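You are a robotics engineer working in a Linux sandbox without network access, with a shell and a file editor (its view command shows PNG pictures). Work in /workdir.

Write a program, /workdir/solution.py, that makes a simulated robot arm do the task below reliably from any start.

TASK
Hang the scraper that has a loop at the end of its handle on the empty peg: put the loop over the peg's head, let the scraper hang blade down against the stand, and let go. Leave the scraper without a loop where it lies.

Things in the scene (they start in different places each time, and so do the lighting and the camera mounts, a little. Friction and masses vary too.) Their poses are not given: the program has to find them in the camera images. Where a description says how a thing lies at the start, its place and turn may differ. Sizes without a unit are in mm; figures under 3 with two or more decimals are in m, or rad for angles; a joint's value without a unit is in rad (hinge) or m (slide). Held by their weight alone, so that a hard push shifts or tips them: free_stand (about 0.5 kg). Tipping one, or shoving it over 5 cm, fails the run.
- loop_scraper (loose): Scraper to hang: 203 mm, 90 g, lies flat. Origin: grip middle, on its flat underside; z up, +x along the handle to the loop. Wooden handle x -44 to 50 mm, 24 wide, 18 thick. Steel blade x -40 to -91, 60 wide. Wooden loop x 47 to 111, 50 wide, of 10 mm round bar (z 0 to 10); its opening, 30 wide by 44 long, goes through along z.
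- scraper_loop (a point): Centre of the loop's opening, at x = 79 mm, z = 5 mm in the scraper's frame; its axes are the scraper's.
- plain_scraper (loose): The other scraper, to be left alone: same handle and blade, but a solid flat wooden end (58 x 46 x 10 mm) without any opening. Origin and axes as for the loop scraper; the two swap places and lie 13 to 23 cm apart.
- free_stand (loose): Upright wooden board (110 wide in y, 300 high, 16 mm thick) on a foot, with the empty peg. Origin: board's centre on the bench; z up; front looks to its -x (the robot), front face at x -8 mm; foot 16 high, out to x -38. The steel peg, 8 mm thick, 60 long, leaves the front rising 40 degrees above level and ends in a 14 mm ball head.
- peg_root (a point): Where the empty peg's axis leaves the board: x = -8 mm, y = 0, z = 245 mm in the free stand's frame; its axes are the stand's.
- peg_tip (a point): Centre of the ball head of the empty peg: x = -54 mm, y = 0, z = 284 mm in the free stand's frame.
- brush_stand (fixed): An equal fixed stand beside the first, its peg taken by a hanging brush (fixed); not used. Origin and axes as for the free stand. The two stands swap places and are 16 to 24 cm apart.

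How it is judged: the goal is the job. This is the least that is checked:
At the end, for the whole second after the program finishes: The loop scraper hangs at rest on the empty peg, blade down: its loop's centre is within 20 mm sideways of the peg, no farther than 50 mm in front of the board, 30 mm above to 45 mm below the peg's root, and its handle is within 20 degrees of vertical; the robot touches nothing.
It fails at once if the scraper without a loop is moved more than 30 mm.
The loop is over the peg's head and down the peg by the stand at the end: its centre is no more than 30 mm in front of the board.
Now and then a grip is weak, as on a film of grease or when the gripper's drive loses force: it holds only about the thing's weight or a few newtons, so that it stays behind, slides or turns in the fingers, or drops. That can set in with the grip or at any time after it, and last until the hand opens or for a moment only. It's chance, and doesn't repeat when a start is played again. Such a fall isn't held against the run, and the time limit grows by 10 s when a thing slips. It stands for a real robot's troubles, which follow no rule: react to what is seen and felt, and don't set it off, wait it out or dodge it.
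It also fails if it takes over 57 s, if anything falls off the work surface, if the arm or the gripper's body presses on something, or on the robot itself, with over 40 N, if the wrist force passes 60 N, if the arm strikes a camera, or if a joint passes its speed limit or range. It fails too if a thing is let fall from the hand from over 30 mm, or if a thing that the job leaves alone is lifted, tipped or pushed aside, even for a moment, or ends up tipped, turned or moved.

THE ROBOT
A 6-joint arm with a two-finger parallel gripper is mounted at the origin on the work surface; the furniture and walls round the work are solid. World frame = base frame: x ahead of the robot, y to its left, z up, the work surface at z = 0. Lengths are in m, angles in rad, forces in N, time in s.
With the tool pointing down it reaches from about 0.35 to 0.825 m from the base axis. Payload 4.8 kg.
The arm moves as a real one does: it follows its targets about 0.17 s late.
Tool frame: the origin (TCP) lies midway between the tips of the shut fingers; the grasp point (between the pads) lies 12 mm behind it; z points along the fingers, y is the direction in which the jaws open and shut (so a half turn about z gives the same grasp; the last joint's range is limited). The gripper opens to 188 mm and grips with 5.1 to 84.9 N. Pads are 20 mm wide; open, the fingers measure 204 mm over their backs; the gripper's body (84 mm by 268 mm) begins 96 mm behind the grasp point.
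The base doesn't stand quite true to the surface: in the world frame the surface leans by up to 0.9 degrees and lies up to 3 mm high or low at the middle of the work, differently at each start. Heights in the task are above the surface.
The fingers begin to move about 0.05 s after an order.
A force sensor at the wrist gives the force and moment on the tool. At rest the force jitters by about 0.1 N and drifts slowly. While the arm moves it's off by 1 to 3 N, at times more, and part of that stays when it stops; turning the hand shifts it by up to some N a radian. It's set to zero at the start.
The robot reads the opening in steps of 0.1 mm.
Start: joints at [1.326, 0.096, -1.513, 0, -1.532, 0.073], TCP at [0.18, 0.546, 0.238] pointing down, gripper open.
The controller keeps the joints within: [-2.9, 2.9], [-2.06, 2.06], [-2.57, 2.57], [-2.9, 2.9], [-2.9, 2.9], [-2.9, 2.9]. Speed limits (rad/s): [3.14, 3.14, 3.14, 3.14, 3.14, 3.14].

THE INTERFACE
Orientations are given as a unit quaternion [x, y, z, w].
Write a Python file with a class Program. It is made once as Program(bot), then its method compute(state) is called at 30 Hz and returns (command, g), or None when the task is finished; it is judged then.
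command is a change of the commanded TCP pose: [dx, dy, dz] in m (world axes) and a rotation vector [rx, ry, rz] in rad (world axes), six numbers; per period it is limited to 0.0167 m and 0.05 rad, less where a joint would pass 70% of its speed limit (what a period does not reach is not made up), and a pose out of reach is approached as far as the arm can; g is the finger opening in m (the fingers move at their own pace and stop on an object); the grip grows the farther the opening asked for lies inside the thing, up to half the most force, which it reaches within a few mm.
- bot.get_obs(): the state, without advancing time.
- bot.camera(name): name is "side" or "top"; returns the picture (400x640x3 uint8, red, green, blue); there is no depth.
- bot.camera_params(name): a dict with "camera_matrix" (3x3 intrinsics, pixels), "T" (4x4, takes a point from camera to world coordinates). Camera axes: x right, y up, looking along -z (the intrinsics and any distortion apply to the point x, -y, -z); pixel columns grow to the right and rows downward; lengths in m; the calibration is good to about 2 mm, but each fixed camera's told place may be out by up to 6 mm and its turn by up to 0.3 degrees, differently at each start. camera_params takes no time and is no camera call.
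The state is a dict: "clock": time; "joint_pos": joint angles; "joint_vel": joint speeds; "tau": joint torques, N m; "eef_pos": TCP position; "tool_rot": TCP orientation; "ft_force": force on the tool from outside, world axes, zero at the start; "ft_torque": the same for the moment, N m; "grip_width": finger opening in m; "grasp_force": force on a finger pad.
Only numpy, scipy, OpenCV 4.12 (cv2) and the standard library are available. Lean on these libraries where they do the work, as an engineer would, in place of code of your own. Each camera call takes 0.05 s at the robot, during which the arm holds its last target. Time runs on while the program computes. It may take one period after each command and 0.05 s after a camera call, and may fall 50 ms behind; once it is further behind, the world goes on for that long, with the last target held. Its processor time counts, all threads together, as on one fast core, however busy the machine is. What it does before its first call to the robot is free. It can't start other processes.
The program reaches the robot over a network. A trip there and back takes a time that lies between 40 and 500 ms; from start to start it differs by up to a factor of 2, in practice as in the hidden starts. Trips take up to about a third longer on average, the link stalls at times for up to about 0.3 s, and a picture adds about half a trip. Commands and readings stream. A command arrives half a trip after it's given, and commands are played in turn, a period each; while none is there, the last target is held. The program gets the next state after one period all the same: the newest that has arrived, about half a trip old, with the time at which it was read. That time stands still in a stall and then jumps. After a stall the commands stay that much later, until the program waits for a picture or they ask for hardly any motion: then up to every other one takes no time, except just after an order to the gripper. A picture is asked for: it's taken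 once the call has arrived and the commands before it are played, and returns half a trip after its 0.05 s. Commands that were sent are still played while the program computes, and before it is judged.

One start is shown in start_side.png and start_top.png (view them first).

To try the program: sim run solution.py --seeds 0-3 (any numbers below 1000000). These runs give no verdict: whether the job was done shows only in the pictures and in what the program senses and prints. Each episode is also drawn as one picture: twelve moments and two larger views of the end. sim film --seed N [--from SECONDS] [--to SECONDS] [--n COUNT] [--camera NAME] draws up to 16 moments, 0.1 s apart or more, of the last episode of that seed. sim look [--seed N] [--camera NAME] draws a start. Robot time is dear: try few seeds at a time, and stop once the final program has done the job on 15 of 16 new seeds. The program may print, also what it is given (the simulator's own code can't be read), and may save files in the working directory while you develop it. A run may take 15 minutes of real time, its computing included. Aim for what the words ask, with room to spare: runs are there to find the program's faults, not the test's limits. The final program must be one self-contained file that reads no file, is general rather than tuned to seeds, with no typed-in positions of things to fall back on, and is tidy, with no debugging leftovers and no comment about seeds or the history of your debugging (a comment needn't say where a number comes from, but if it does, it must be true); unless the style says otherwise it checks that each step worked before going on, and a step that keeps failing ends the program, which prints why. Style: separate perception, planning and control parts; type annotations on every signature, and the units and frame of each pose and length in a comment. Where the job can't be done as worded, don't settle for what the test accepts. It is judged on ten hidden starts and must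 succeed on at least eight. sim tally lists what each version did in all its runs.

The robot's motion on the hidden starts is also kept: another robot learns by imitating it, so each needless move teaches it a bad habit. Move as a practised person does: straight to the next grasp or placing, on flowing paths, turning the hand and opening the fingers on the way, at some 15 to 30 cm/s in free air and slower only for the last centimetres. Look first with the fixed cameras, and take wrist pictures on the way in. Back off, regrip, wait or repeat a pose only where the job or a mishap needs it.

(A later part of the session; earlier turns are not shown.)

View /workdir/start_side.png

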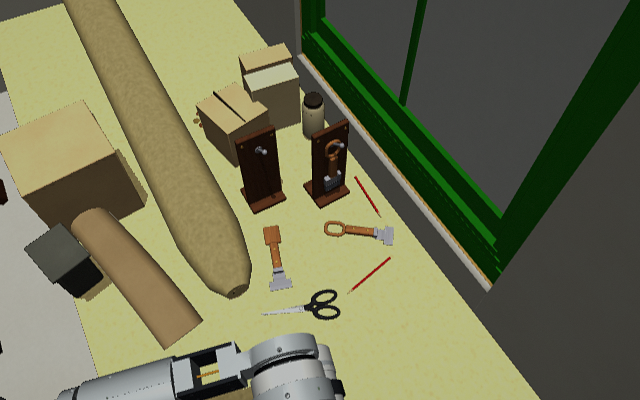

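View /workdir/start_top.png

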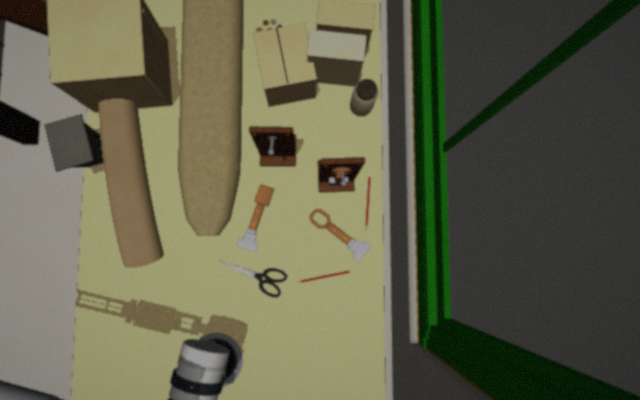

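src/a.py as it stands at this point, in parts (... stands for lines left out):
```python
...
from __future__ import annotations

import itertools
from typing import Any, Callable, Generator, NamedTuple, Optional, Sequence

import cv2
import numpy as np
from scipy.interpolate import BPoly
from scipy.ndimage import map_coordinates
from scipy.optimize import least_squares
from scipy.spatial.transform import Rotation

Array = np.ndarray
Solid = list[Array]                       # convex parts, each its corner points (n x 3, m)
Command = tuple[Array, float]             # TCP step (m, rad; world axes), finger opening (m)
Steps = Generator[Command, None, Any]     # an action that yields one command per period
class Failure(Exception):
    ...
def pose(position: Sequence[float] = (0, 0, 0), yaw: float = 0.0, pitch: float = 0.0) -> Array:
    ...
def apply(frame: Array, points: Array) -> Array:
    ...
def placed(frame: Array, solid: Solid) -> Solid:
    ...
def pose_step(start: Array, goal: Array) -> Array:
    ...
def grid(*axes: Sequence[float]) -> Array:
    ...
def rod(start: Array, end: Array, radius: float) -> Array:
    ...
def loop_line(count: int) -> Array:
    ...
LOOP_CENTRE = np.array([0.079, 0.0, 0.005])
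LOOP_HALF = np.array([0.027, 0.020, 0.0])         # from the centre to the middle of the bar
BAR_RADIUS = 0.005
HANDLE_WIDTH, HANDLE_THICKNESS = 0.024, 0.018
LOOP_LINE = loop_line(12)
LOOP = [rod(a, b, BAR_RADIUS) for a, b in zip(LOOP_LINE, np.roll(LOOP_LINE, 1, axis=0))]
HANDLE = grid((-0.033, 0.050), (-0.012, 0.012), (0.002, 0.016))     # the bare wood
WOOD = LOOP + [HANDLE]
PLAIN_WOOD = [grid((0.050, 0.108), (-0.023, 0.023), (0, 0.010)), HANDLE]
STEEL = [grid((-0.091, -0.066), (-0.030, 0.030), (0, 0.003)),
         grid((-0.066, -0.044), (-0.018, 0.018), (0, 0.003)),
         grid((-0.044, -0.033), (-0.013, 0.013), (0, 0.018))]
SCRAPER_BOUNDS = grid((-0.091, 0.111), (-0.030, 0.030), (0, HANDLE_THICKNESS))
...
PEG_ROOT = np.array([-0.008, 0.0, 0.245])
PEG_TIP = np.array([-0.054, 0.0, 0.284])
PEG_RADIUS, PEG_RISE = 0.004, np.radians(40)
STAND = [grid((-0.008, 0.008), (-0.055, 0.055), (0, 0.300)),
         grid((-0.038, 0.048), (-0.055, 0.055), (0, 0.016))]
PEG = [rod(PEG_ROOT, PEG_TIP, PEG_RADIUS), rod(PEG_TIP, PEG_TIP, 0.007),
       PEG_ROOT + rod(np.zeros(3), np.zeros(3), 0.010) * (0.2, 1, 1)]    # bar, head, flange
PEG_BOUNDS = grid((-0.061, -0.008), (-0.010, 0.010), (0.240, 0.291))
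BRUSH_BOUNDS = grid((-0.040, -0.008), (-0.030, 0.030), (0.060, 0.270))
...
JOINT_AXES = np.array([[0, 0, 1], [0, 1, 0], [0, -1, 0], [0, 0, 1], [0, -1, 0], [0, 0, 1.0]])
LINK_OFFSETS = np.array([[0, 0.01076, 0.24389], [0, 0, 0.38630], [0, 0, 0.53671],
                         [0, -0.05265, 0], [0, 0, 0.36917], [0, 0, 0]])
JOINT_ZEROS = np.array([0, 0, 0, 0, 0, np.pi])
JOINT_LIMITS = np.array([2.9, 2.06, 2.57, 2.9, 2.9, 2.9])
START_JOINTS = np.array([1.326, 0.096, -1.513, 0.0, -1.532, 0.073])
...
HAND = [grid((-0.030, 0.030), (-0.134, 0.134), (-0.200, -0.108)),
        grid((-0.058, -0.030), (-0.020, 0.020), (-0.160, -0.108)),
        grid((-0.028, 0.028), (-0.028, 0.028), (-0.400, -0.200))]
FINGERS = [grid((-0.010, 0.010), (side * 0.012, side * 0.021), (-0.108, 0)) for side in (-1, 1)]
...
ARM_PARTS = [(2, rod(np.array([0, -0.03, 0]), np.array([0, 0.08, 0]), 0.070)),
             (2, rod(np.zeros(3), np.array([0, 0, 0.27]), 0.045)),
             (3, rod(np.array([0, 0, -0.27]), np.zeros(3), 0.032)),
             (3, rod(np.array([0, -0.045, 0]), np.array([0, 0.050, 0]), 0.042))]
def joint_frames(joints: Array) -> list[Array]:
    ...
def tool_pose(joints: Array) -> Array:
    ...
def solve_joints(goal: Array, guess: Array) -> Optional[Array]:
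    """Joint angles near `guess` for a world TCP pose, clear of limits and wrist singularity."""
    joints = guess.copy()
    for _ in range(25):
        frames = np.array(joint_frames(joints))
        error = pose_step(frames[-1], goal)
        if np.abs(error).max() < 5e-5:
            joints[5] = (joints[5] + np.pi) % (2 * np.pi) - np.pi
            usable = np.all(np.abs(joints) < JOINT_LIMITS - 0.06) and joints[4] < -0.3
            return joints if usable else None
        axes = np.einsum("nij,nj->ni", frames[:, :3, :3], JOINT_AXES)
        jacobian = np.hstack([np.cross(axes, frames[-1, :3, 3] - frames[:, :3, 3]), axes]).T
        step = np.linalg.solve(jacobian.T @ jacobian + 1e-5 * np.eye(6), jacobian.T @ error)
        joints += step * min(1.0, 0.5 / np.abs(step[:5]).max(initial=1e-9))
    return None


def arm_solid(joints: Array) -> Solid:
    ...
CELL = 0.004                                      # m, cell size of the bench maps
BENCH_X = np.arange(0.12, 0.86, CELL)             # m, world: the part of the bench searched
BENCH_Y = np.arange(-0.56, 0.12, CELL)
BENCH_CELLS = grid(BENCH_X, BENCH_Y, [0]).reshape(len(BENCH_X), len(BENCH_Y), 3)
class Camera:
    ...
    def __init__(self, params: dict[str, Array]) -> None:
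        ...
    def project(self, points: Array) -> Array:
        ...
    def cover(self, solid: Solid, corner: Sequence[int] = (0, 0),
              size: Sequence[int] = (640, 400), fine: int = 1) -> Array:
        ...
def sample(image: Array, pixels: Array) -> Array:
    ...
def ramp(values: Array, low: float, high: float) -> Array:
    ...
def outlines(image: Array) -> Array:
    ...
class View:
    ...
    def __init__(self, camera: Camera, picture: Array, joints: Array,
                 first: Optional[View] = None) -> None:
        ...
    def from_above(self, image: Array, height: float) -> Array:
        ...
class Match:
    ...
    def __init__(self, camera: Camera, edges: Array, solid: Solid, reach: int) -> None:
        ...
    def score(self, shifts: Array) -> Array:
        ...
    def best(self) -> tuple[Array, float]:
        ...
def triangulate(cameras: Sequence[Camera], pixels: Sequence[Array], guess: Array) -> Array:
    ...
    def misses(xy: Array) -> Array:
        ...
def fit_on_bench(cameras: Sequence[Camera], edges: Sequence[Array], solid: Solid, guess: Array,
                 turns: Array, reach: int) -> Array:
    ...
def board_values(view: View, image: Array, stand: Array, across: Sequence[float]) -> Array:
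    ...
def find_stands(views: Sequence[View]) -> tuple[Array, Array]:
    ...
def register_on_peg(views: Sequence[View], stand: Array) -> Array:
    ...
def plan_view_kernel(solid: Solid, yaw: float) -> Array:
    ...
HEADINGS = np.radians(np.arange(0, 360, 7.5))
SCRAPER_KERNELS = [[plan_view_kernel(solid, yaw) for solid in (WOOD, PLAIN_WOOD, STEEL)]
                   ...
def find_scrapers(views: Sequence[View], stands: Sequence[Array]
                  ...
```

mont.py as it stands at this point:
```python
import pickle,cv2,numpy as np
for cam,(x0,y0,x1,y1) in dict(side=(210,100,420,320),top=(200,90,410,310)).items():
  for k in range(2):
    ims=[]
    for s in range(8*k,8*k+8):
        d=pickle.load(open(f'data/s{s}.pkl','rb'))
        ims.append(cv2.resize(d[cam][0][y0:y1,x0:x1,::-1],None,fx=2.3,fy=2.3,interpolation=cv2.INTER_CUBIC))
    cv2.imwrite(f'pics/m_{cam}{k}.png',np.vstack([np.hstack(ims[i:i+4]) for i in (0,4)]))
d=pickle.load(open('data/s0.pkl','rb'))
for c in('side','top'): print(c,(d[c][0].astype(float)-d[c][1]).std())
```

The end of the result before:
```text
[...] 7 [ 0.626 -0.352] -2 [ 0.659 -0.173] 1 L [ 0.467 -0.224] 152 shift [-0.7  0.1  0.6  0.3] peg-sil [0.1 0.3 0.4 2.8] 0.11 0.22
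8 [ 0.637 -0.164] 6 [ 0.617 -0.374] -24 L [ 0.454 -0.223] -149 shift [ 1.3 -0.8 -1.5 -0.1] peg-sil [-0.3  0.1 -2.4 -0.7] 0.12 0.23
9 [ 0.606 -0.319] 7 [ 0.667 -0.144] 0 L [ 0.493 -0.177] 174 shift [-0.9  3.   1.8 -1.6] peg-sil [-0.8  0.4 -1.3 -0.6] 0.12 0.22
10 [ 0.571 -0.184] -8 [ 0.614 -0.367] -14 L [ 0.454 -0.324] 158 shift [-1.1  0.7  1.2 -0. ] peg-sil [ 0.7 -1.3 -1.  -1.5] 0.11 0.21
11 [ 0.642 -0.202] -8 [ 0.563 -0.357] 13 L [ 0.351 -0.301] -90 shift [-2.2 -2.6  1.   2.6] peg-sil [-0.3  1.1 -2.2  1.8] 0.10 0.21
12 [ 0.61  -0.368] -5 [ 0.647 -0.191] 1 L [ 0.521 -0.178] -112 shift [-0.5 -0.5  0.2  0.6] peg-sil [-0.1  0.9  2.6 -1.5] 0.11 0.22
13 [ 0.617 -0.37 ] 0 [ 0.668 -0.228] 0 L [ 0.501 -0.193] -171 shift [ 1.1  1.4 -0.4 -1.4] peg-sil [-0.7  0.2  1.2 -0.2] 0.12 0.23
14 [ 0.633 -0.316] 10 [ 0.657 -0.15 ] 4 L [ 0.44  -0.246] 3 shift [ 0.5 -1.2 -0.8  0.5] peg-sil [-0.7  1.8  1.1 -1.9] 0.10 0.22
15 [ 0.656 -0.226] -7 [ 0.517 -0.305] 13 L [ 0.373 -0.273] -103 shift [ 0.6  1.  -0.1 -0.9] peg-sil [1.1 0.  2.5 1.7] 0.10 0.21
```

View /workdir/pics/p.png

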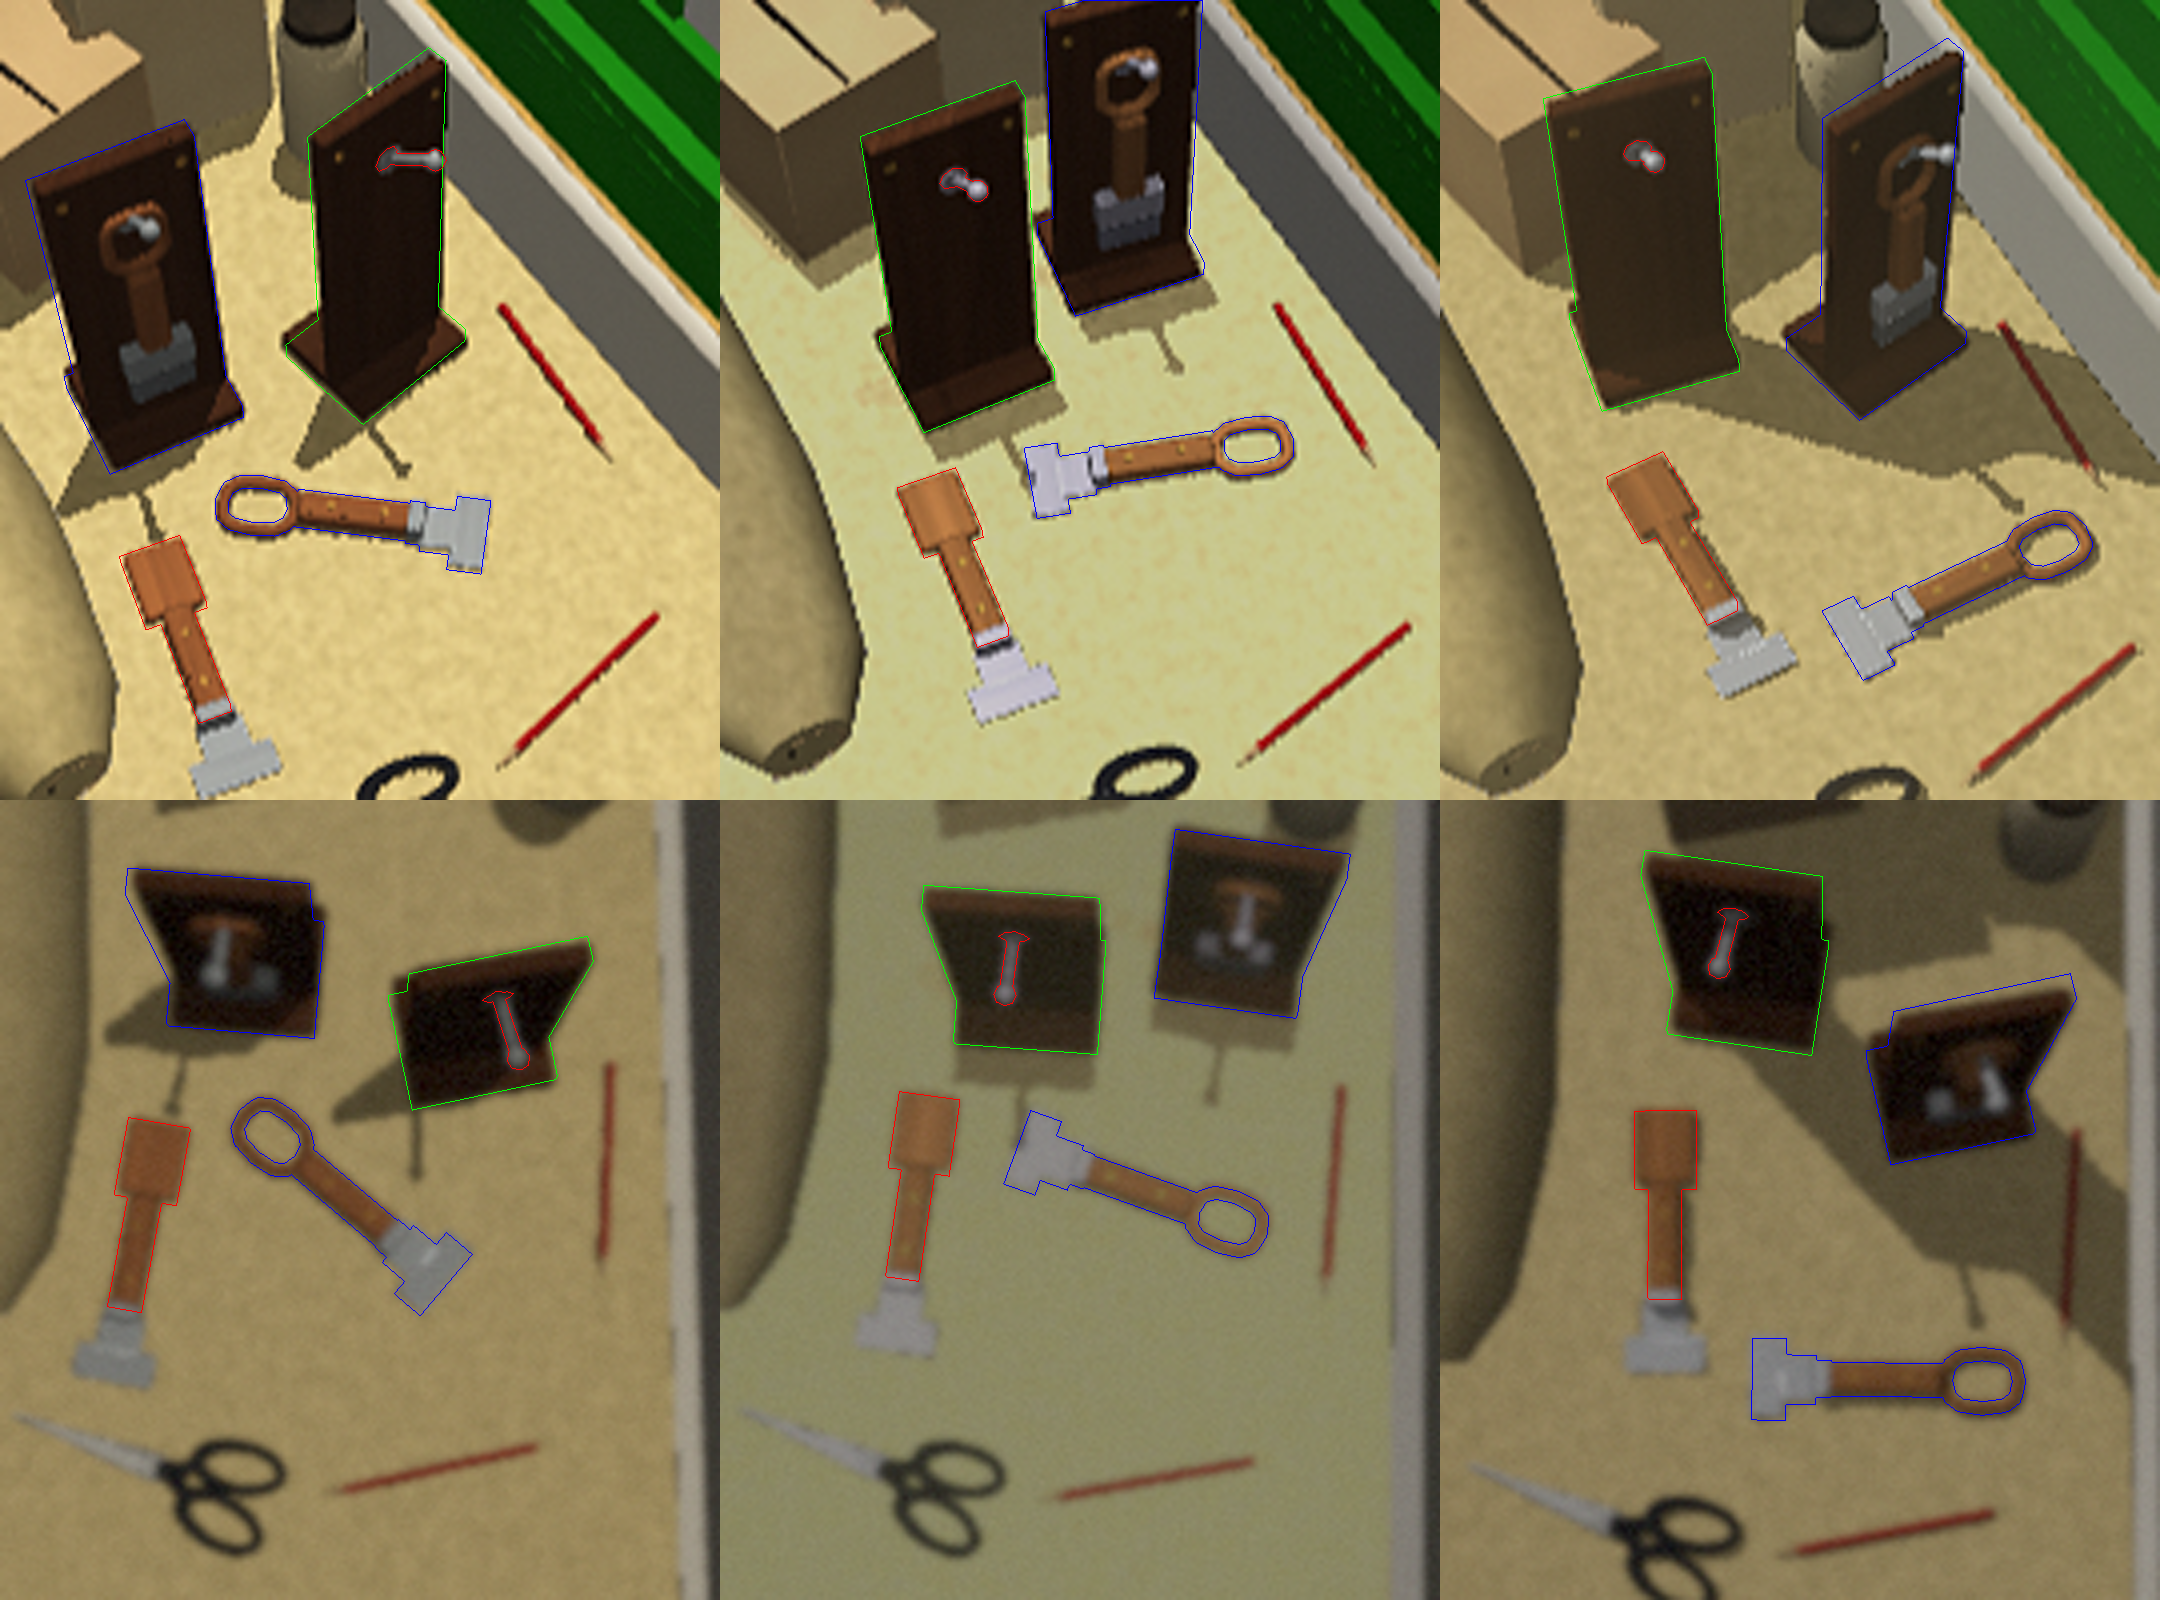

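```bash
cd /workdir; cat > src/b.py <<'E'
def raised_wood_edges(view: View, first: View, stand: Array) -> Array:
    """Outline map of light wood in front of the stand, leaving out what was there at first."""
    board = max(float(np.median(board_values(first, first.red - first.green, stand, (-0.03, 0.03)))), 0)
    now, before = [v.wood * ramp(v.red - v.green, 1.2 * board + 0.015, 1.6 * board + 0.06)
                   for v in (view, first)]
    changed = ramp(cv2.blur(np.abs(view.red - first.red), (3, 3)), 0.04, 0.10)
    return outlines(now * np.maximum(1 - before, changed)) * view.in_sight


class Sighting(NamedTuple):
    scraper: Array      # world pose, as the cameras that were registered on the peg see it
    score: float        # of the better camera: 0 for no outline, about 1 for a perfect one
    slipped: bool       # it is farther from where it was expected than errors of measure explain


def sight_scraper(cameras: Sequence[Camera], edges: Sequence[Array], expected: Array,
                  pivot: Array, turns: Sequence[float]) -> Sighting:
    """Find the scraper off the bench, near its `expected` world pose.

    It may have slid along its handle, or turned about its y axis through `pivot` (m, scraper
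    frame) by one of `turns`, as it does when it slips between the pads.
    """
    def search(frame: Array, solid: Solid, offsets: Array, reach: int) -> tuple[float, float, Array]:
        centre = apply(frame, LOOP_CENTRE)
        moved = apply(frame, LOOP_CENTRE + offsets)
        scores = np.array([Match(c, e, placed(frame, solid), reach)
                           .score(c.project(moved) - c.project(centre))
                           for c, e in zip(cameras, edges)])
        total = scores.sum(axis=0) - 0.01 * np.linalg.norm(offsets / 0.005, axis=1)
        best = total.argmax()
        return total[best], scores[:, best].max(), offsets[best]

    slides = grid(np.arange(-48, 41, 2), np.arange(-16, 17, 2), np.arange(-10, 11, 2)) / 1000
    tries = []
    for turn in turns:
        frame = expected @ pose(pivot, pitch=turn) @ pose(-pivot)
        total, _, offset = search(frame, WOOD, slides, 26)
        tries.append((total - 0.06 * bool(turn) - 0.05 * abs(turn), turn, offset, frame))
    _, turn, offset, frame = max(tries, key=lambda entry: entry[0])
    frame = frame @ pose(offset)
    _, score, fine = search(frame, LOOP, grid(*[np.linspace(-0.004, 0.004, 17)] * 3), 5)
    return Sighting(frame @ pose(fine), score, bool(turn or abs(offset[0]) > 0.012))


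# ======================================================================================
# Planning
# ======================================================================================

# Keep-out boxes round the workplace's fixed furniture (m, world frame).
FURNITURE = [grid((-0.5, 1.5), (-1.0, -0.555), (-0.1, 1.5)),      # window wall
             grid((0.36, 1.5), (-0.040, 0.095), (0, 0.085)),      # long roll, its crest
             grid((0.42, 1.5), (-0.067, 0.120), (0, 0.065)),      # long roll, its flanks
             grid((0.27, 1.5), (0.130, 0.330), (0, 0.170)),       # cardboard tube
             grid((0.74, 1.5), (-0.560, 0.500), (0, 0.250))]      # boxes and jar at the back
BENCH = grid((-0.5, 1.5), (-1.0, 1.0), (-0.5, 0))

TIP_GAP = 0.005                   # m, from the fingertips' lowest corner to the bench
MIN_GAP = 0.006                   # m, least clearance that a plan may have
LOOK_OFFSET = np.array([-0.040, 0.0, 0.022])      # m, stand frame: loop centre from the ball head
ENTRY_OFFSET = np.array([-0.016, 0.0, 0.012])     # ... and where the loop is lined up with it
RELEASE_LEAN = np.radians(5)      # of the handle from vertical, to keep the blade off the board


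def box_gaps(first: Array, second: Array) -> Array:
    """Separating-axis gaps (m, negative if they overlap) between boxes (... x 8 x 3 corners)."""
    def describe(corners: Array) -> tuple[Array, Array, Array]:
        sides = corners[..., [4, 2, 1], :] - corners[..., :1, :]
        lengths = np.linalg.norm(sides, axis=-1, keepdims=True)
        return corners.mean(axis=-2)[..., None], sides / lengths, lengths / 2

    (centre_a, axes_a, a), (centre_b, axes_b, b) = describe(first), describe(second)
    turn, t = axes_a @ axes_b.swapaxes(-1, -2), axes_a @ (centre_b - centre_a)
    size, b_row, i, j = np.abs(turn), b.swapaxes(-1, -2), [1, 2, 0], [2, 0, 1]
    faces = np.maximum(np.abs(t) - a - size @ b,
                       np.abs(turn.swapaxes(-1, -2) @ t) - b - size.swapaxes(-1, -2) @ a)
    edges = (np.abs(t[..., j, :] * turn[..., i, :] - t[..., i, :] * turn[..., j, :])
             - a[..., i, :] * size[..., j, :] - a[..., j, :] * size[..., i, :]
             - b_row[..., i] * size[..., j] - b_row[..., j] * size[..., i])
    edges /= np.sqrt(np.maximum(1 - turn ** 2, 1e-4))
    return np.maximum(faces, edges).max(axis=(-1, -2))


def clearance(frames: Array, boxes: Solid, obstacles: Solid) -> Array:
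    """Least gap (m) to world obstacles of boxes that ride on each of the world poses."""
    corners = (np.array(boxes) @ frames[:, None, :3, :3].swapaxes(-1, -2)
               + frames[:, None, None, :3, 3])
    return box_gaps(corners[:, :, None], np.array(obstacles)).min(axis=(1, 2))


def crowding(gap: Array) -> Array:
    """Cost of passing an obstacle with this gap (m)."""
    return np.where(gap < MIN_GAP, np.inf, (np.maximum(0.03 - gap, 0) / 0.01) ** 2)


def curve(*controls: Array) -> Array:
    """Joint path (n x 6, rad) along the Bezier curve with these control points."""
    return BPoly(np.array(controls)[:, None], [0, 1])(np.linspace(0, 1, 41))


def moved_by(joints: Array, shift: Sequence[float]) -> Optional[Array]:
    """Joint angles with the TCP shifted (m, world axes) and its orientation kept."""
    return solve_joints(pose(shift) @ tool_pose(joints), joints)


class Stance(NamedTuple):
    """How the scraper is turned on the peg (rad), from hanging flat against the board."""
    yaw: float          # about the vertical
    roll: float         # about the board's normal
    lean: float         # blade away from the board, while the loop passes the ball head

    def keyframes(self) -> Array:
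        """Scraper poses in the stand frame: to be looked at, lined up, on the head, seated."""
        def at(point: Array, lean: float, eye: Array) -> Array:
            frame = pose(point, self.yaw)
            frame[:3, :3] @= Rotation.from_euler("XY", (self.roll, lean - np.pi / 2)).as_matrix()
            return frame @ pose(-eye)

        # Seated, the loop keeps 6 mm from the board and its top bar 4 mm above the peg.
        out = BAR_RADIUS + LOOP_HALF[1] * abs(np.sin(self.yaw)) + 0.006
        seat = PEG_ROOT + out * np.array([-1, 0, np.tan(PEG_RISE)])
        eye = LOOP_CENTRE + (LOOP_HALF[0] - (BAR_RADIUS + PEG_RADIUS) / np.cos(PEG_RISE) - 0.004, 0, 0)
        return np.array([at(PEG_TIP + offset, self.lean, LOOP_CENTRE)
                         for offset in (LOOK_OFFSET, ENTRY_OFFSET, 0)] + [at(seat, RELEASE_LEAN, eye)])

    def cost(self) -> float:
        """Preference for a square stance, leaning enough to show the loop to both cameras."""
        return (self.yaw / 0.3) ** 2 + (self.roll / 0.15) ** 2 + ((self.lean - 0.45) / 0.4) ** 2


STANCES = [Stance(*angles) for angles in
           np.radians(grid((-20, -10, 0, 10, 20, 30), (-12, 0, 12), (8, 20, 32)))]
STANCE_FRAMES = np.array([stance.keyframes() for stance in STANCES])
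STANCE_COSTS = np.array([stance.cost() for stance in STANCES])


class Hang(NamedTuple):
    cost: float
    keyframes: Array    # world poses of the scraper, as in Stance.keyframes
    carry: Array        # joint path (rad) to the first keyframe


class Pick(NamedTuple):
    held: Array         # pose of the scraper in the tool frame
    reach: Array        # joint path (rad) to the grasp
    hang: Hang


class Planner:
    """Chooses the grasp and the way onto the peg together, and gives joint paths for them."""

    def __init__(self, stand: Array, brush_stand: Array, plain_scraper: Optional[Array]) -> None:
        self.stand = stand      # world pose of the stand with the empty peg
        self.obstacles = (FURNITURE + placed(stand, STAND + [PEG_BOUNDS])       # m, world frame
                          + placed(brush_stand, STAND + [PEG_BOUNDS, BRUSH_BOUNDS]))
        if plain_scraper is not None:
            self.obstacles += placed(plain_scraper, [SCRAPER_BOUNDS])

    def pick(self, joints: Array, scraper: Array) -> Pick:
        """The best way from `joints` to take the scraper lying at this world pose and hang it."""
        best, best_cost = None, np.inf
        for cost, held, grasp in self._grasps(joints, scraper):
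            hang = self.hang(grasp, held, best_cost - cost - 0.3)
            reach = None if hang is None else self._reach(joints, grasp)
            if reach is not None:
                best, best_cost = Pick(held, reach, hang), cost + hang.cost
        if best is None:
            raise Failure("no grasp leads to the peg without a collision")
        return best

    def _grasps(self, joints: Array, scraper: Array) -> list[tuple[float, Array, Array]]:
        """Grasps across the handle, best first: cost, scraper pose in the tool frame, joints.

        A hand that leans over the loop points down at the peg later, which the wrist does best.
        """
        guess = np.array([np.arctan2(scraper[1, 3], scraper[0, 3]), 0.1, -1.9, 0, -1.2, 0])
        grasps = []
        for tilt, along, half_turn in grid(np.radians(np.arange(-10, 51, 10)),
                                           (0, -0.018, 0.025), (0, np.pi)):
            corner = 0.010 * np.sin(tilt)
            tool = (pose((along - corner, 0, TIP_GAP + abs(corner)), pitch=np.pi + tilt)
                    @ pose(yaw=half_turn))
            goal = scraper @ tool
            cost = float(crowding(clearance(goal[None], HAND + FINGERS, self.obstacles))[0])
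            grasp = solve_joints(goal, guess) if np.isfinite(cost) else None
            if grasp is not None:
                cost += ((tilt - 0.55) / 0.6) ** 2 + 0.7 * bool(along) + 0.1 * abs(grasp[5] - joints[5])
                grasps.append((cost, np.linalg.inv(tool), grasp))
        return sorted(grasps, key=lambda entry: entry[0])

    def _reach(self, joints: Array, grasp: Array) -> Optional[Array]:
        """A free joint path that sweeps over and comes straight down on the grasp."""
        distance = np.linalg.norm(pose_step(tool_pose(joints), tool_pose(grasp))[:3])
        for rise, height in ((0, min(0.28, 0.7 * distance)), (0, 0.4), (0.2, 0.45)):
            controls = [moved_by(joints, (0, 0, rise))] if rise else []
            controls += [moved_by(grasp, (0, 0, share * height)) for share in (1, 0.5, 0.2)]
            if all(c is not None for c in controls):
                path = curve(joints, *controls, grasp)
                if self._is_free(path):
                    return path
        return None

    def hang(self, joints: Array, held: Array, budget: float = np.inf) -> Optional[Hang]:
        """The best way onto the peg that costs less than `budget`; `held` is in the tool frame."""
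        if budget <= 0:
            return None
        tools = self.stand @ STANCE_FRAMES @ np.linalg.inv(held)
        gaps = clearance(tools[:, [0, 2, 3]].reshape(-1, 4, 4), HAND, self.obstacles)
        costs = STANCE_COSTS + crowding(gaps.reshape(len(STANCES), -1).min(axis=1))
        guess = np.array([np.arctan2(self.stand[1, 3], self.stand[0, 3]) - 0.3, 0, -2.0, 0.9, -0.9, 0])
        best = None
        for index in np.argsort(costs):
            if costs[index] >= budget:
                break
            look = solve_joints(tools[index, 0], guess)
            seat = None if look is None else solve_joints(tools[index, -1], look)
            if seat is None or np.abs(seat - look).max() > 1.3:
                continue
            margin = np.min(JOINT_LIMITS - np.abs([look, seat]))
            cost = (costs[index] + 0.2 * abs(look[5] - joints[5]) + (max(0.2 - margin, 0) / 0.07) ** 2
                    + (max(0.55 + max(look[4], seat[4]), 0) / 0.12) ** 2)
            if cost < budget:
                cost += self._hidden(look, held)
            carry = self._carry(joints, look, held) if cost < budget else None
            if carry is not None:
                best, budget = Hang(cost, self.stand @ STANCE_FRAMES[index], carry), cost - 0.2
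        return best

    def _hidden(self, joints: Array, held: Array) -> float:
        """Cost of the arm hiding the held loop from the cameras."""
        arm, loop = arm_solid(joints), apply(tool_pose(joints) @ held, LOOP_LINE)
        shares = []
        for camera in self.cameras:
            pixels = camera.project(loop)
            corner = pixels.min(axis=0).astype(int) - 2
            shares.append(sample(camera.cover(arm, corner, (48, 48)), pixels - corner).mean())
        return float(2 * np.sum(shares) + 10 * np.prod(shares))

    def _carry(self, joints: Array, look: Array, held: Array) -> Optional[Array]:
        """A free joint path that lifts the scraper and brings it in from the peg's front."""
        climb = tool_pose(look)[2, 3] - tool_pose(joints)[2, 3]
        if climb < 0.08 and self._is_free(curve(joints, look), held):
            return curve(joints, look)
        for lift, draw, front, over in ((0.14, 0, 0.05, 0.03), (0.14, 0.04, 0.10, 0.08),
                                        (0.14, 0.12, 0.14, 0.10), (0.35, 0, 0.06, 0.20),
                                        (0.55, 0, 0.03, 0.40)):
            back = -self.stand[:3, 0]
            controls = [moved_by(joints, (0, 0, lift / 2)), moved_by(joints, draw * back + (0, 0, lift)),
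                        moved_by(look, front * back + (0, 0, over))]
            if all(c is not None for c in controls):
                path = curve(joints, *controls, look)
                if self._is_free(path, held):
                    return path
        return None

    def _is_free(self, path: Array, held: Optional[Array] = None) -> bool:
        """Whether a joint path keeps 2 cm of room, or most of the room that its ends have."""
        tools = np.array([tool_pose(joints) for joints in path])
        scraper = [] if held is None else placed(held, [SCRAPER_BOUNDS])
        checks = [(HAND, self.obstacles), (FINGERS + scraper, self.obstacles),
                  (HAND + FINGERS + scraper, [BENCH])]
        for boxes, obstacles in checks:
            gaps = clearance(tools, boxes, obstacles)
            if gaps.min() < min(0.02, gaps[0] - 0.002, gaps[-1] - 0.002):
                return False
        return True

    def thread(self, joints: Array, hang: Hang, held: Array) -> Array:
        """Joint path that takes the loop over the ball head and down the peg."""
        keys = [joints]
        for frame in hang.keyframes[1:]:
            keys.append(solve_joints(frame @ np.linalg.inv(held), keys[-1]))
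            if keys[-1] is None:
                raise Failure("the arm cannot follow the peg")
        loops = np.array([apply(tool_pose(key) @ held, LOOP_CENTRE) for key in keys])
        along = np.append(0, np.cumsum(np.linalg.norm(np.diff(loops, axis=0), axis=1)))
        return PchipInterpolator(along, keys)(np.linspace(0, along[-1], 41))

    def withdraw(self, joints: Array) -> Array:
        """Joint path that takes the open fingers back off the hanging scraper."""
        backwards, outwards = -tool_pose(joints)[:3, 2], -self.stand[:3, 0]
        for length, bias in itertools.product((0.07, 0.04), (0.4 * outwards, 0, (0, 0, 0.6))):
            direction = backwards + bias
            end = moved_by(joints, length * direction / np.linalg.norm(direction))
            if end is not None and self._is_free(curve(joints, end)):
                return curve(joints, end)
        raise Failure("no free way back from the stand")

    def clear_view(self, joints: Array) -> Array:
        """Joint path that raises the empty hand and swings it out of the cameras' way."""
        aside = np.array([0.3, -0.1, -1.6, 0.0, -1.6, joints[5]])
        for back, rise in ((0.03, 0.12), (0.03, 0.25), (0.0, 0.40), (0.10, 0.40)):
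            above = moved_by(joints, -back * self.stand[:3, 0] + (0, 0, rise))
            if above is not None and self._is_free(curve(joints, above, above, aside)):
                return curve(joints, above, above, aside)
        raise Failure("no free way out of the cameras' view")


# ======================================================================================
# Control
# ======================================================================================

PERIOD = 1 / 30                               # s
FREE_SPEED, PEG_SPEED = 0.30, 0.08            # m/s of the TCP: in free air, on the peg
ARRIVAL_SPEED = 0.05                          # m/s of the TCP at the end of a path
TURN_SPEED, JOINT_SPEED = 1.25, 1.6           # rad/s
GRASP_OPENING, RELEASE_OPENING, SQUEEZE = 0.052, 0.046, 0.008     # m, finger openings asked for


def timed(path: Array, speed: float) -> Array:
    """A joint path (rad) resampled once a period, easing in and out, at `speed` (m/s) at most."""
    tools = [tool_pose(joints) for joints in path]
    steps = np.array([pose_step(a, b) for a, b in zip(tools, tools[1:])])
    lengths = np.linalg.norm(steps[:, :3], axis=1)
    speeds = np.minimum(speed, ARRIVAL_SPEED + 5 * (lengths.sum() - np.cumsum(lengths)))
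    durations = np.max([lengths / speeds, np.linalg.norm(steps[:, 3:], axis=1) / TURN_SPEED,
                        np.abs(np.diff(path, axis=0)).max(axis=1) / JOINT_SPEED], axis=0)
    times = np.append(0, np.cumsum(durations + 1e-6))
    ticks = np.linspace(0, times[-1], int(times[-1] / PERIOD) + 2)
    window = np.hanning(13)[1:-1]
    ticks = np.convolve(np.pad(ticks, len(window) - 1, mode="edge"), window / window.sum(), "valid")
    return PchipInterpolator(times, path)(ticks[1:])


class Arm:
    """Streams joint paths as TCP steps and works the gripper."""

    def __init__(self, state: dict[str, Any]) -> None:
        self.state = state                      # the newest reading
        self.joints = START_JOINTS              # rad, as commanded
        self.opening = state["grip_width"]      # m, as commanded

    def tool(self) -> Array:
        """Measured world pose of the TCP."""
        return tool_pose(self.state["joint_pos"])

    def is_empty(self) -> bool:
        """Whether the squeezing fingers have shut past the handle."""
        return self.state["grip_width"] < 0.014

    def _command(self, joints: Array) -> Command:
        step = pose_step(tool_pose(self.joints), tool_pose(joints))
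        self.joints = joints
        return step, self.opening

    def follow(self, path: Array, speed: float, stop: Callable[[], bool] = bool) -> Steps:
        """Follow a joint path; brake and return False if `stop` says so or the hand is blocked."""
        targets, force = timed(path, speed), np.linalg.norm(self.state["ft_force"])
        for index, joints in enumerate(targets):
            yield self._command(joints)
            if stop() or np.linalg.norm(self.state["ft_force"]) > force + 15:
                braking = np.minimum(index + np.cumsum([0.8, 0.6, 0.4, 0.2]), len(targets) - 1)
                for slower in PchipInterpolator(np.arange(len(targets)), targets)(braking):
                    yield self._command(slower)
                return False
        return True

    def wait(self, done: Callable[[], bool], timeout: float) -> Steps:
        """Hold still until `done`, for `timeout` (s) at most; return whether it came true."""
        for _ in range(round(timeout / PERIOD)):
            yield self._command(self.joints)
            if done():
                return True
        return False

    def settle(self) -> Steps:
        """Wait for the arm to come to rest at its target; return whether it did."""
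        def arrived() -> bool:
            error = pose_step(self.tool(), tool_pose(self.joints))[:3]
            return np.linalg.norm(error) < 0.006 and np.abs(self.state["joint_vel"]).max() < 0.03
        return (yield from self.wait(arrived, 1.5))

    def grip(self) -> Steps:
        """Shut the fingers; return whether they hold something as wide as the handle, firmly."""
        self.opening = SQUEEZE
        firm = yield from self.wait(lambda: self.state["grasp_force"] > 15 or self.is_empty(), 1.2)
        return firm and abs(self.state["grip_width"] - HANDLE_WIDTH) < 0.008

    def release(self, opening: float) -> Steps:
        """Open the fingers to `opening` (m) and wait until they have let go."""
        self.opening = opening
        if not (yield from self.wait(lambda: self.state["grip_width"] > HANDLE_WIDTH + 0.006, 2.0)):
            raise Failure("the fingers do not open")


# ======================================================================================
# The job
# ======================================================================================

CAMERAS = ("side", "top")
ATTEMPTS = 4
SEEN = 0.25                                           # least score of a sighting that counts
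SLIP_TURNS = np.radians(np.arange(-60, 61, 10))       # turns in the fingers that are looked for


class Program:
    """Look, pick, carry, check the loop against the peg, thread it, let go, check the result."""

    def __init__(self, bot: Any) -> None:
        cv2.setNumThreads(1)
        self.bot = bot
        self.cameras = [Camera(bot.camera_params(name)) for name in CAMERAS]
        self.arm = Arm(bot.get_obs())
        self.first_views: Sequence[Optional[View]] = [None] * len(CAMERAS)
        self.steps = self._job()

    def compute(self, state: dict[str, Any]) -> Optional[Command]:
        self.arm.state = state
        try:
            return next(self.steps, None)
        except Failure as failure:
            print(f"Giving up: {failure}.")
            return None

    def _look(self) -> list[View]:
        pictures = [self.bot.camera(name) for name in CAMERAS]
        self.arm.state = self.bot.get_obs()
        return [View(camera, picture, self.arm.state["joint_pos"], first)
                for camera, picture, first in zip(self.cameras, pictures, self.first_views)]

    def _sight(self, views: Sequence[View], stand: Array, expected: Array, pivot: Array,
               turns: Sequence[float]) -> Sighting:
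        edges = [raised_wood_edges(v, first, stand) for v, first in zip(views, self.first_views)]
        return sight_scraper(self.cameras, edges, expected, pivot, turns)

    def _job(self) -> Steps:
        views = self.first_views = self._look()
        stand, brush_stand = find_stands(views)
        stand = register_on_peg(views, stand)
        scraper, plain_scraper = find_scrapers(views, (stand, brush_stand))
        planner = Planner(stand, brush_stand, plain_scraper)
        planner.cameras = self.cameras
        for _ in range(ATTEMPTS):
            if scraper is None:
                raise Failure("the scraper with the loop is not seen lying on the bench")
            released = yield from self._attempt(planner, scraper)
            yield from self.arm.settle()
            views = self._look()
            if released and self._hangs(views, stand):
                break
            scraper, _ = find_scrapers(views, (stand, brush_stand))
            if scraper is None:
                yield from self.arm.follow(planner.clear_view(self.arm.joints), FREE_SPEED)
                yield from self.arm.settle()
                views = self._look()
                if self._hangs(views, stand):
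                    break
                scraper, _ = find_scrapers(views, (stand, brush_stand))
        else:
            raise Failure(f"the scraper is not on the peg after {ATTEMPTS} attempts")
        print("The scraper hangs on the peg.")

    def _hangs(self, views: Sequence[View], stand: Array) -> bool:
        expected = stand @ pose(PEG_ROOT + (-0.008, 0, -0.008), pitch=-np.pi / 2) @ pose(-LOOP_CENTRE)
        sighting = self._sight(views, stand, expected, LOOP_CENTRE, [0])
        return sighting.score > SEEN and not sighting.slipped

    def _attempt(self, planner: Planner, scraper: Array) -> Steps:
        arm = self.arm
        held, reach, hang = planner.pick(arm.joints, scraper)
        arm.opening = GRASP_OPENING
        yield from arm.follow(reach, FREE_SPEED)
        if not (yield from arm.grip()):
            print("weak grip")
        for _ in range(3):
            if not (yield from arm.follow(hang.carry, FREE_SPEED, arm.is_empty)):
                print("lost")
                yield from arm.release(GRASP_OPENING)
                return False
            yield from arm.settle()
            views = self._look()
            sighting = self._sight(views, planner.stand, arm.tool() @ held, np.linalg.inv(held)[:3, 3], SLIP_TURNS)
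            if sighting.score < SEEN:
                raise Failure("not seen")
            held = np.linalg.inv(arm.tool()) @ sighting.scraper
            if not sighting.slipped:
                break
            hang = planner.hang(arm.joints, held)
        held = np.linalg.inv(tool_pose(arm.joints)) @ sighting.scraper
        yield from arm.follow(planner.thread(arm.joints, hang, held), PEG_SPEED, arm.is_empty)
        yield from arm.release(RELEASE_OPENING)
        yield from arm.follow(planner.withdraw(arm.joints), FREE_SPEED)
        return True
E
python3 - <<'E'
s=open('/workdir/src/a.py').read()
s=s.replace("import BPoly","import BPoly, PchipInterpolator")
s=s.replace("""    joints = guess.copy()
""","""    joints = guess.copy()
    turn = tool_pose(joints)[:3, :3].T @ goal[:3, :3]
    joints[5] += np.arctan2(turn[1, 0] - turn[0, 1], turn[0, 0] + turn[1, 1])
""")
open('/workdir/src/a.py','w').write(s)
E
cat src/a.py src/b.py > solution.py
cat > tq.py <<'E'
import sys,pickle,time,cv2,numpy as np
cv2.setNumThreads(1)
from solution import *
np.set_printoptions(precision=2,suppress=True,linewidth=200)
for s in range(16):
    d=pickle.load(open(f'data/s{s}.pkl','rb'))
    V=[View(Camera(d[c+'_p']),d[c][0],START_JOINTS) for c in('side','top')]
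    f,b=find_stands(V);f=register_on_peg(V,f);l,p=find_scrapers(V,(f,b))
    P=Planner(f,b,p);P.cameras=[v.camera for v in V];t=time.process_time()
    try:
        k=P.pick(START_JOINTS,l);t=time.process_time()-t
        T=np.linalg.inv(k.held);i=np.abs(f@STANCE_FRAMES-k.hang.keyframes).sum((1,2,3)).argmin()
        th=P.thread(k.hang.carry[-1],k.hang,k.held);w=P.withdraw(th[-1])
        g=lambda p:int(1000*clearance(np.array([tool_pose(q) for q in p]),HAND,P.obstacles).min())
        print(s,'t%.2f'%t,'a',round(np.degrees(np.arcsin(-T[0,2]))),'x',round(T[0,3]*1000),np.degrees(STANCES[i]),'c%.1f h%.1f'%(k.hang.cost,P._hidden(th[0],k.held)),k.reach[-1][3:],th[0][2:],th[-1][2:],[g(x) for x in(k.reach,k.hang.carry,th,w)],[round(len(timed(x,v))/30,1) for x,v in((k.reach,.3),(k.hang.carry,.3),(th,.08))])
    except Failure as e: print(s,e,time.process_time()-t)
E
OMP_NUM_THREADS=1 python3 tq.py
```

```text
0 t0.15 a 10 x -2 [10.  0. 20.] c1.0 h0.0 [ 0.1  -0.92 -0.51] [-2.39  0.98 -0.73  1.91] [-2.38  1.89 -0.77  0.9 ] [22, 22, 44, 48] [3.9, 3.3, 2.2]
1 no grasp leads to the peg without a collision 1.2378990500000002
2 t0.19 a 20 x -3 [10.  0. 20.] c1.7 h0.0 [-0.11 -1.39 -0.29] [-2.39  0.63 -0.88 -0.88] [-2.45  1.41 -0.64 -1.72] [23, 27, 38, 39] [4.4, 1.8, 2.0]
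3 t0.13 a 30 x -5 [ 0.  0. 20.] c0.8 h0.0 [ 0.57 -0.76 -1.21] [-1.89  0.65 -1.09  1.94] [-1.97  1.11 -0.86  1.53] [53, 52, 26, 26] [4.5, 3.1, 1.9]
4 t0.44 a 30 x -5 [10.  0. 20.] c1.7 h0.7 [ 0.61 -0.85  1.72] [-2.3   0.37 -0.96 -0.6 ] [-2.4   0.91 -0.56 -1.15] [22, 28, 44, 44] [5.3, 3.1, 1.9]
5 t0.04 a 0 x 0 [ 0.  0. 20.] c0.3 h0.0 [ 0.   -1.08  0.17] [-2.27  1.38 -1.05  1.3 ] [-2.22  1.92 -1.15  0.7 ] [27, 27, 68, 68] [3.7, 3.1, 1.9]
6 no grasp leads to the peg without a collision 14.604059366
7 t0.05 a 20 x -3 [ 0.  0. 20.] c0.4 h0.0 [-0.09 -0.7   0.22] [-2.08  0.84 -0.94  1.87] [-2.12  1.45 -0.79  1.25] [34, 34, 42, 42] [4.1, 2.8, 2.0]
8 t0.15 a 20 x -3 [ 0.  0. 20.] c0.8 h0.0 [ 0.39 -0.96 -1.35] [-2.29  0.73 -0.89  2.09] [-2.34  1.47 -0.68  1.33] [22, 58, 39, 39] [4.4, 3.4, 2.0]
9 t0.04 a 10 x -2 [ 0.  0. 20.] c0.4 h0.0 [ 0.04 -0.9  -0.19] [-2.11  1.12 -1.14  1.46] [-2.14  1.6  -1.1   0.96] [22, 22, 57, 57] [4.0, 3.0, 1.9]
10 no grasp leads to the peg without a collision 5.500150368
11 t2.23 a 0 x -18 [10. 12. 32.] c5.3 h0.0 [ 0.   -1.07  0.99] [-2.38  1.03 -0.99 -1.17] [-2.44  2.11 -1.08 -2.36] [21, 29, 16, 18] [4.6, 2.2, 2.9]
12 no grasp leads to the peg without a collision 0.007027940000000399
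13 t0.10 a 30 x -5 [ 0.  0. 20.] c0.8 h0.0 [ 0.52 -0.68 -1.03] [-1.93  0.63 -1.04  2.02] [-2.    1.11 -0.79  1.57] [28, 28, 26, 26] [4.0, 3.2, 1.9]
14 t0.12 a 10 x -2 [ 0.  0. 20.] c0.3 h0.0 [-0.08 -1.24 -0.4 ] [-2.03  1.13 -1.15 -1.7 ] [-2.06  1.59 -1.11 -2.17] [30, 42, 53, 55] [4.5, 2.0, 1.9]
15 no grasp leads to the peg without a collision 0.006988429999999823
```

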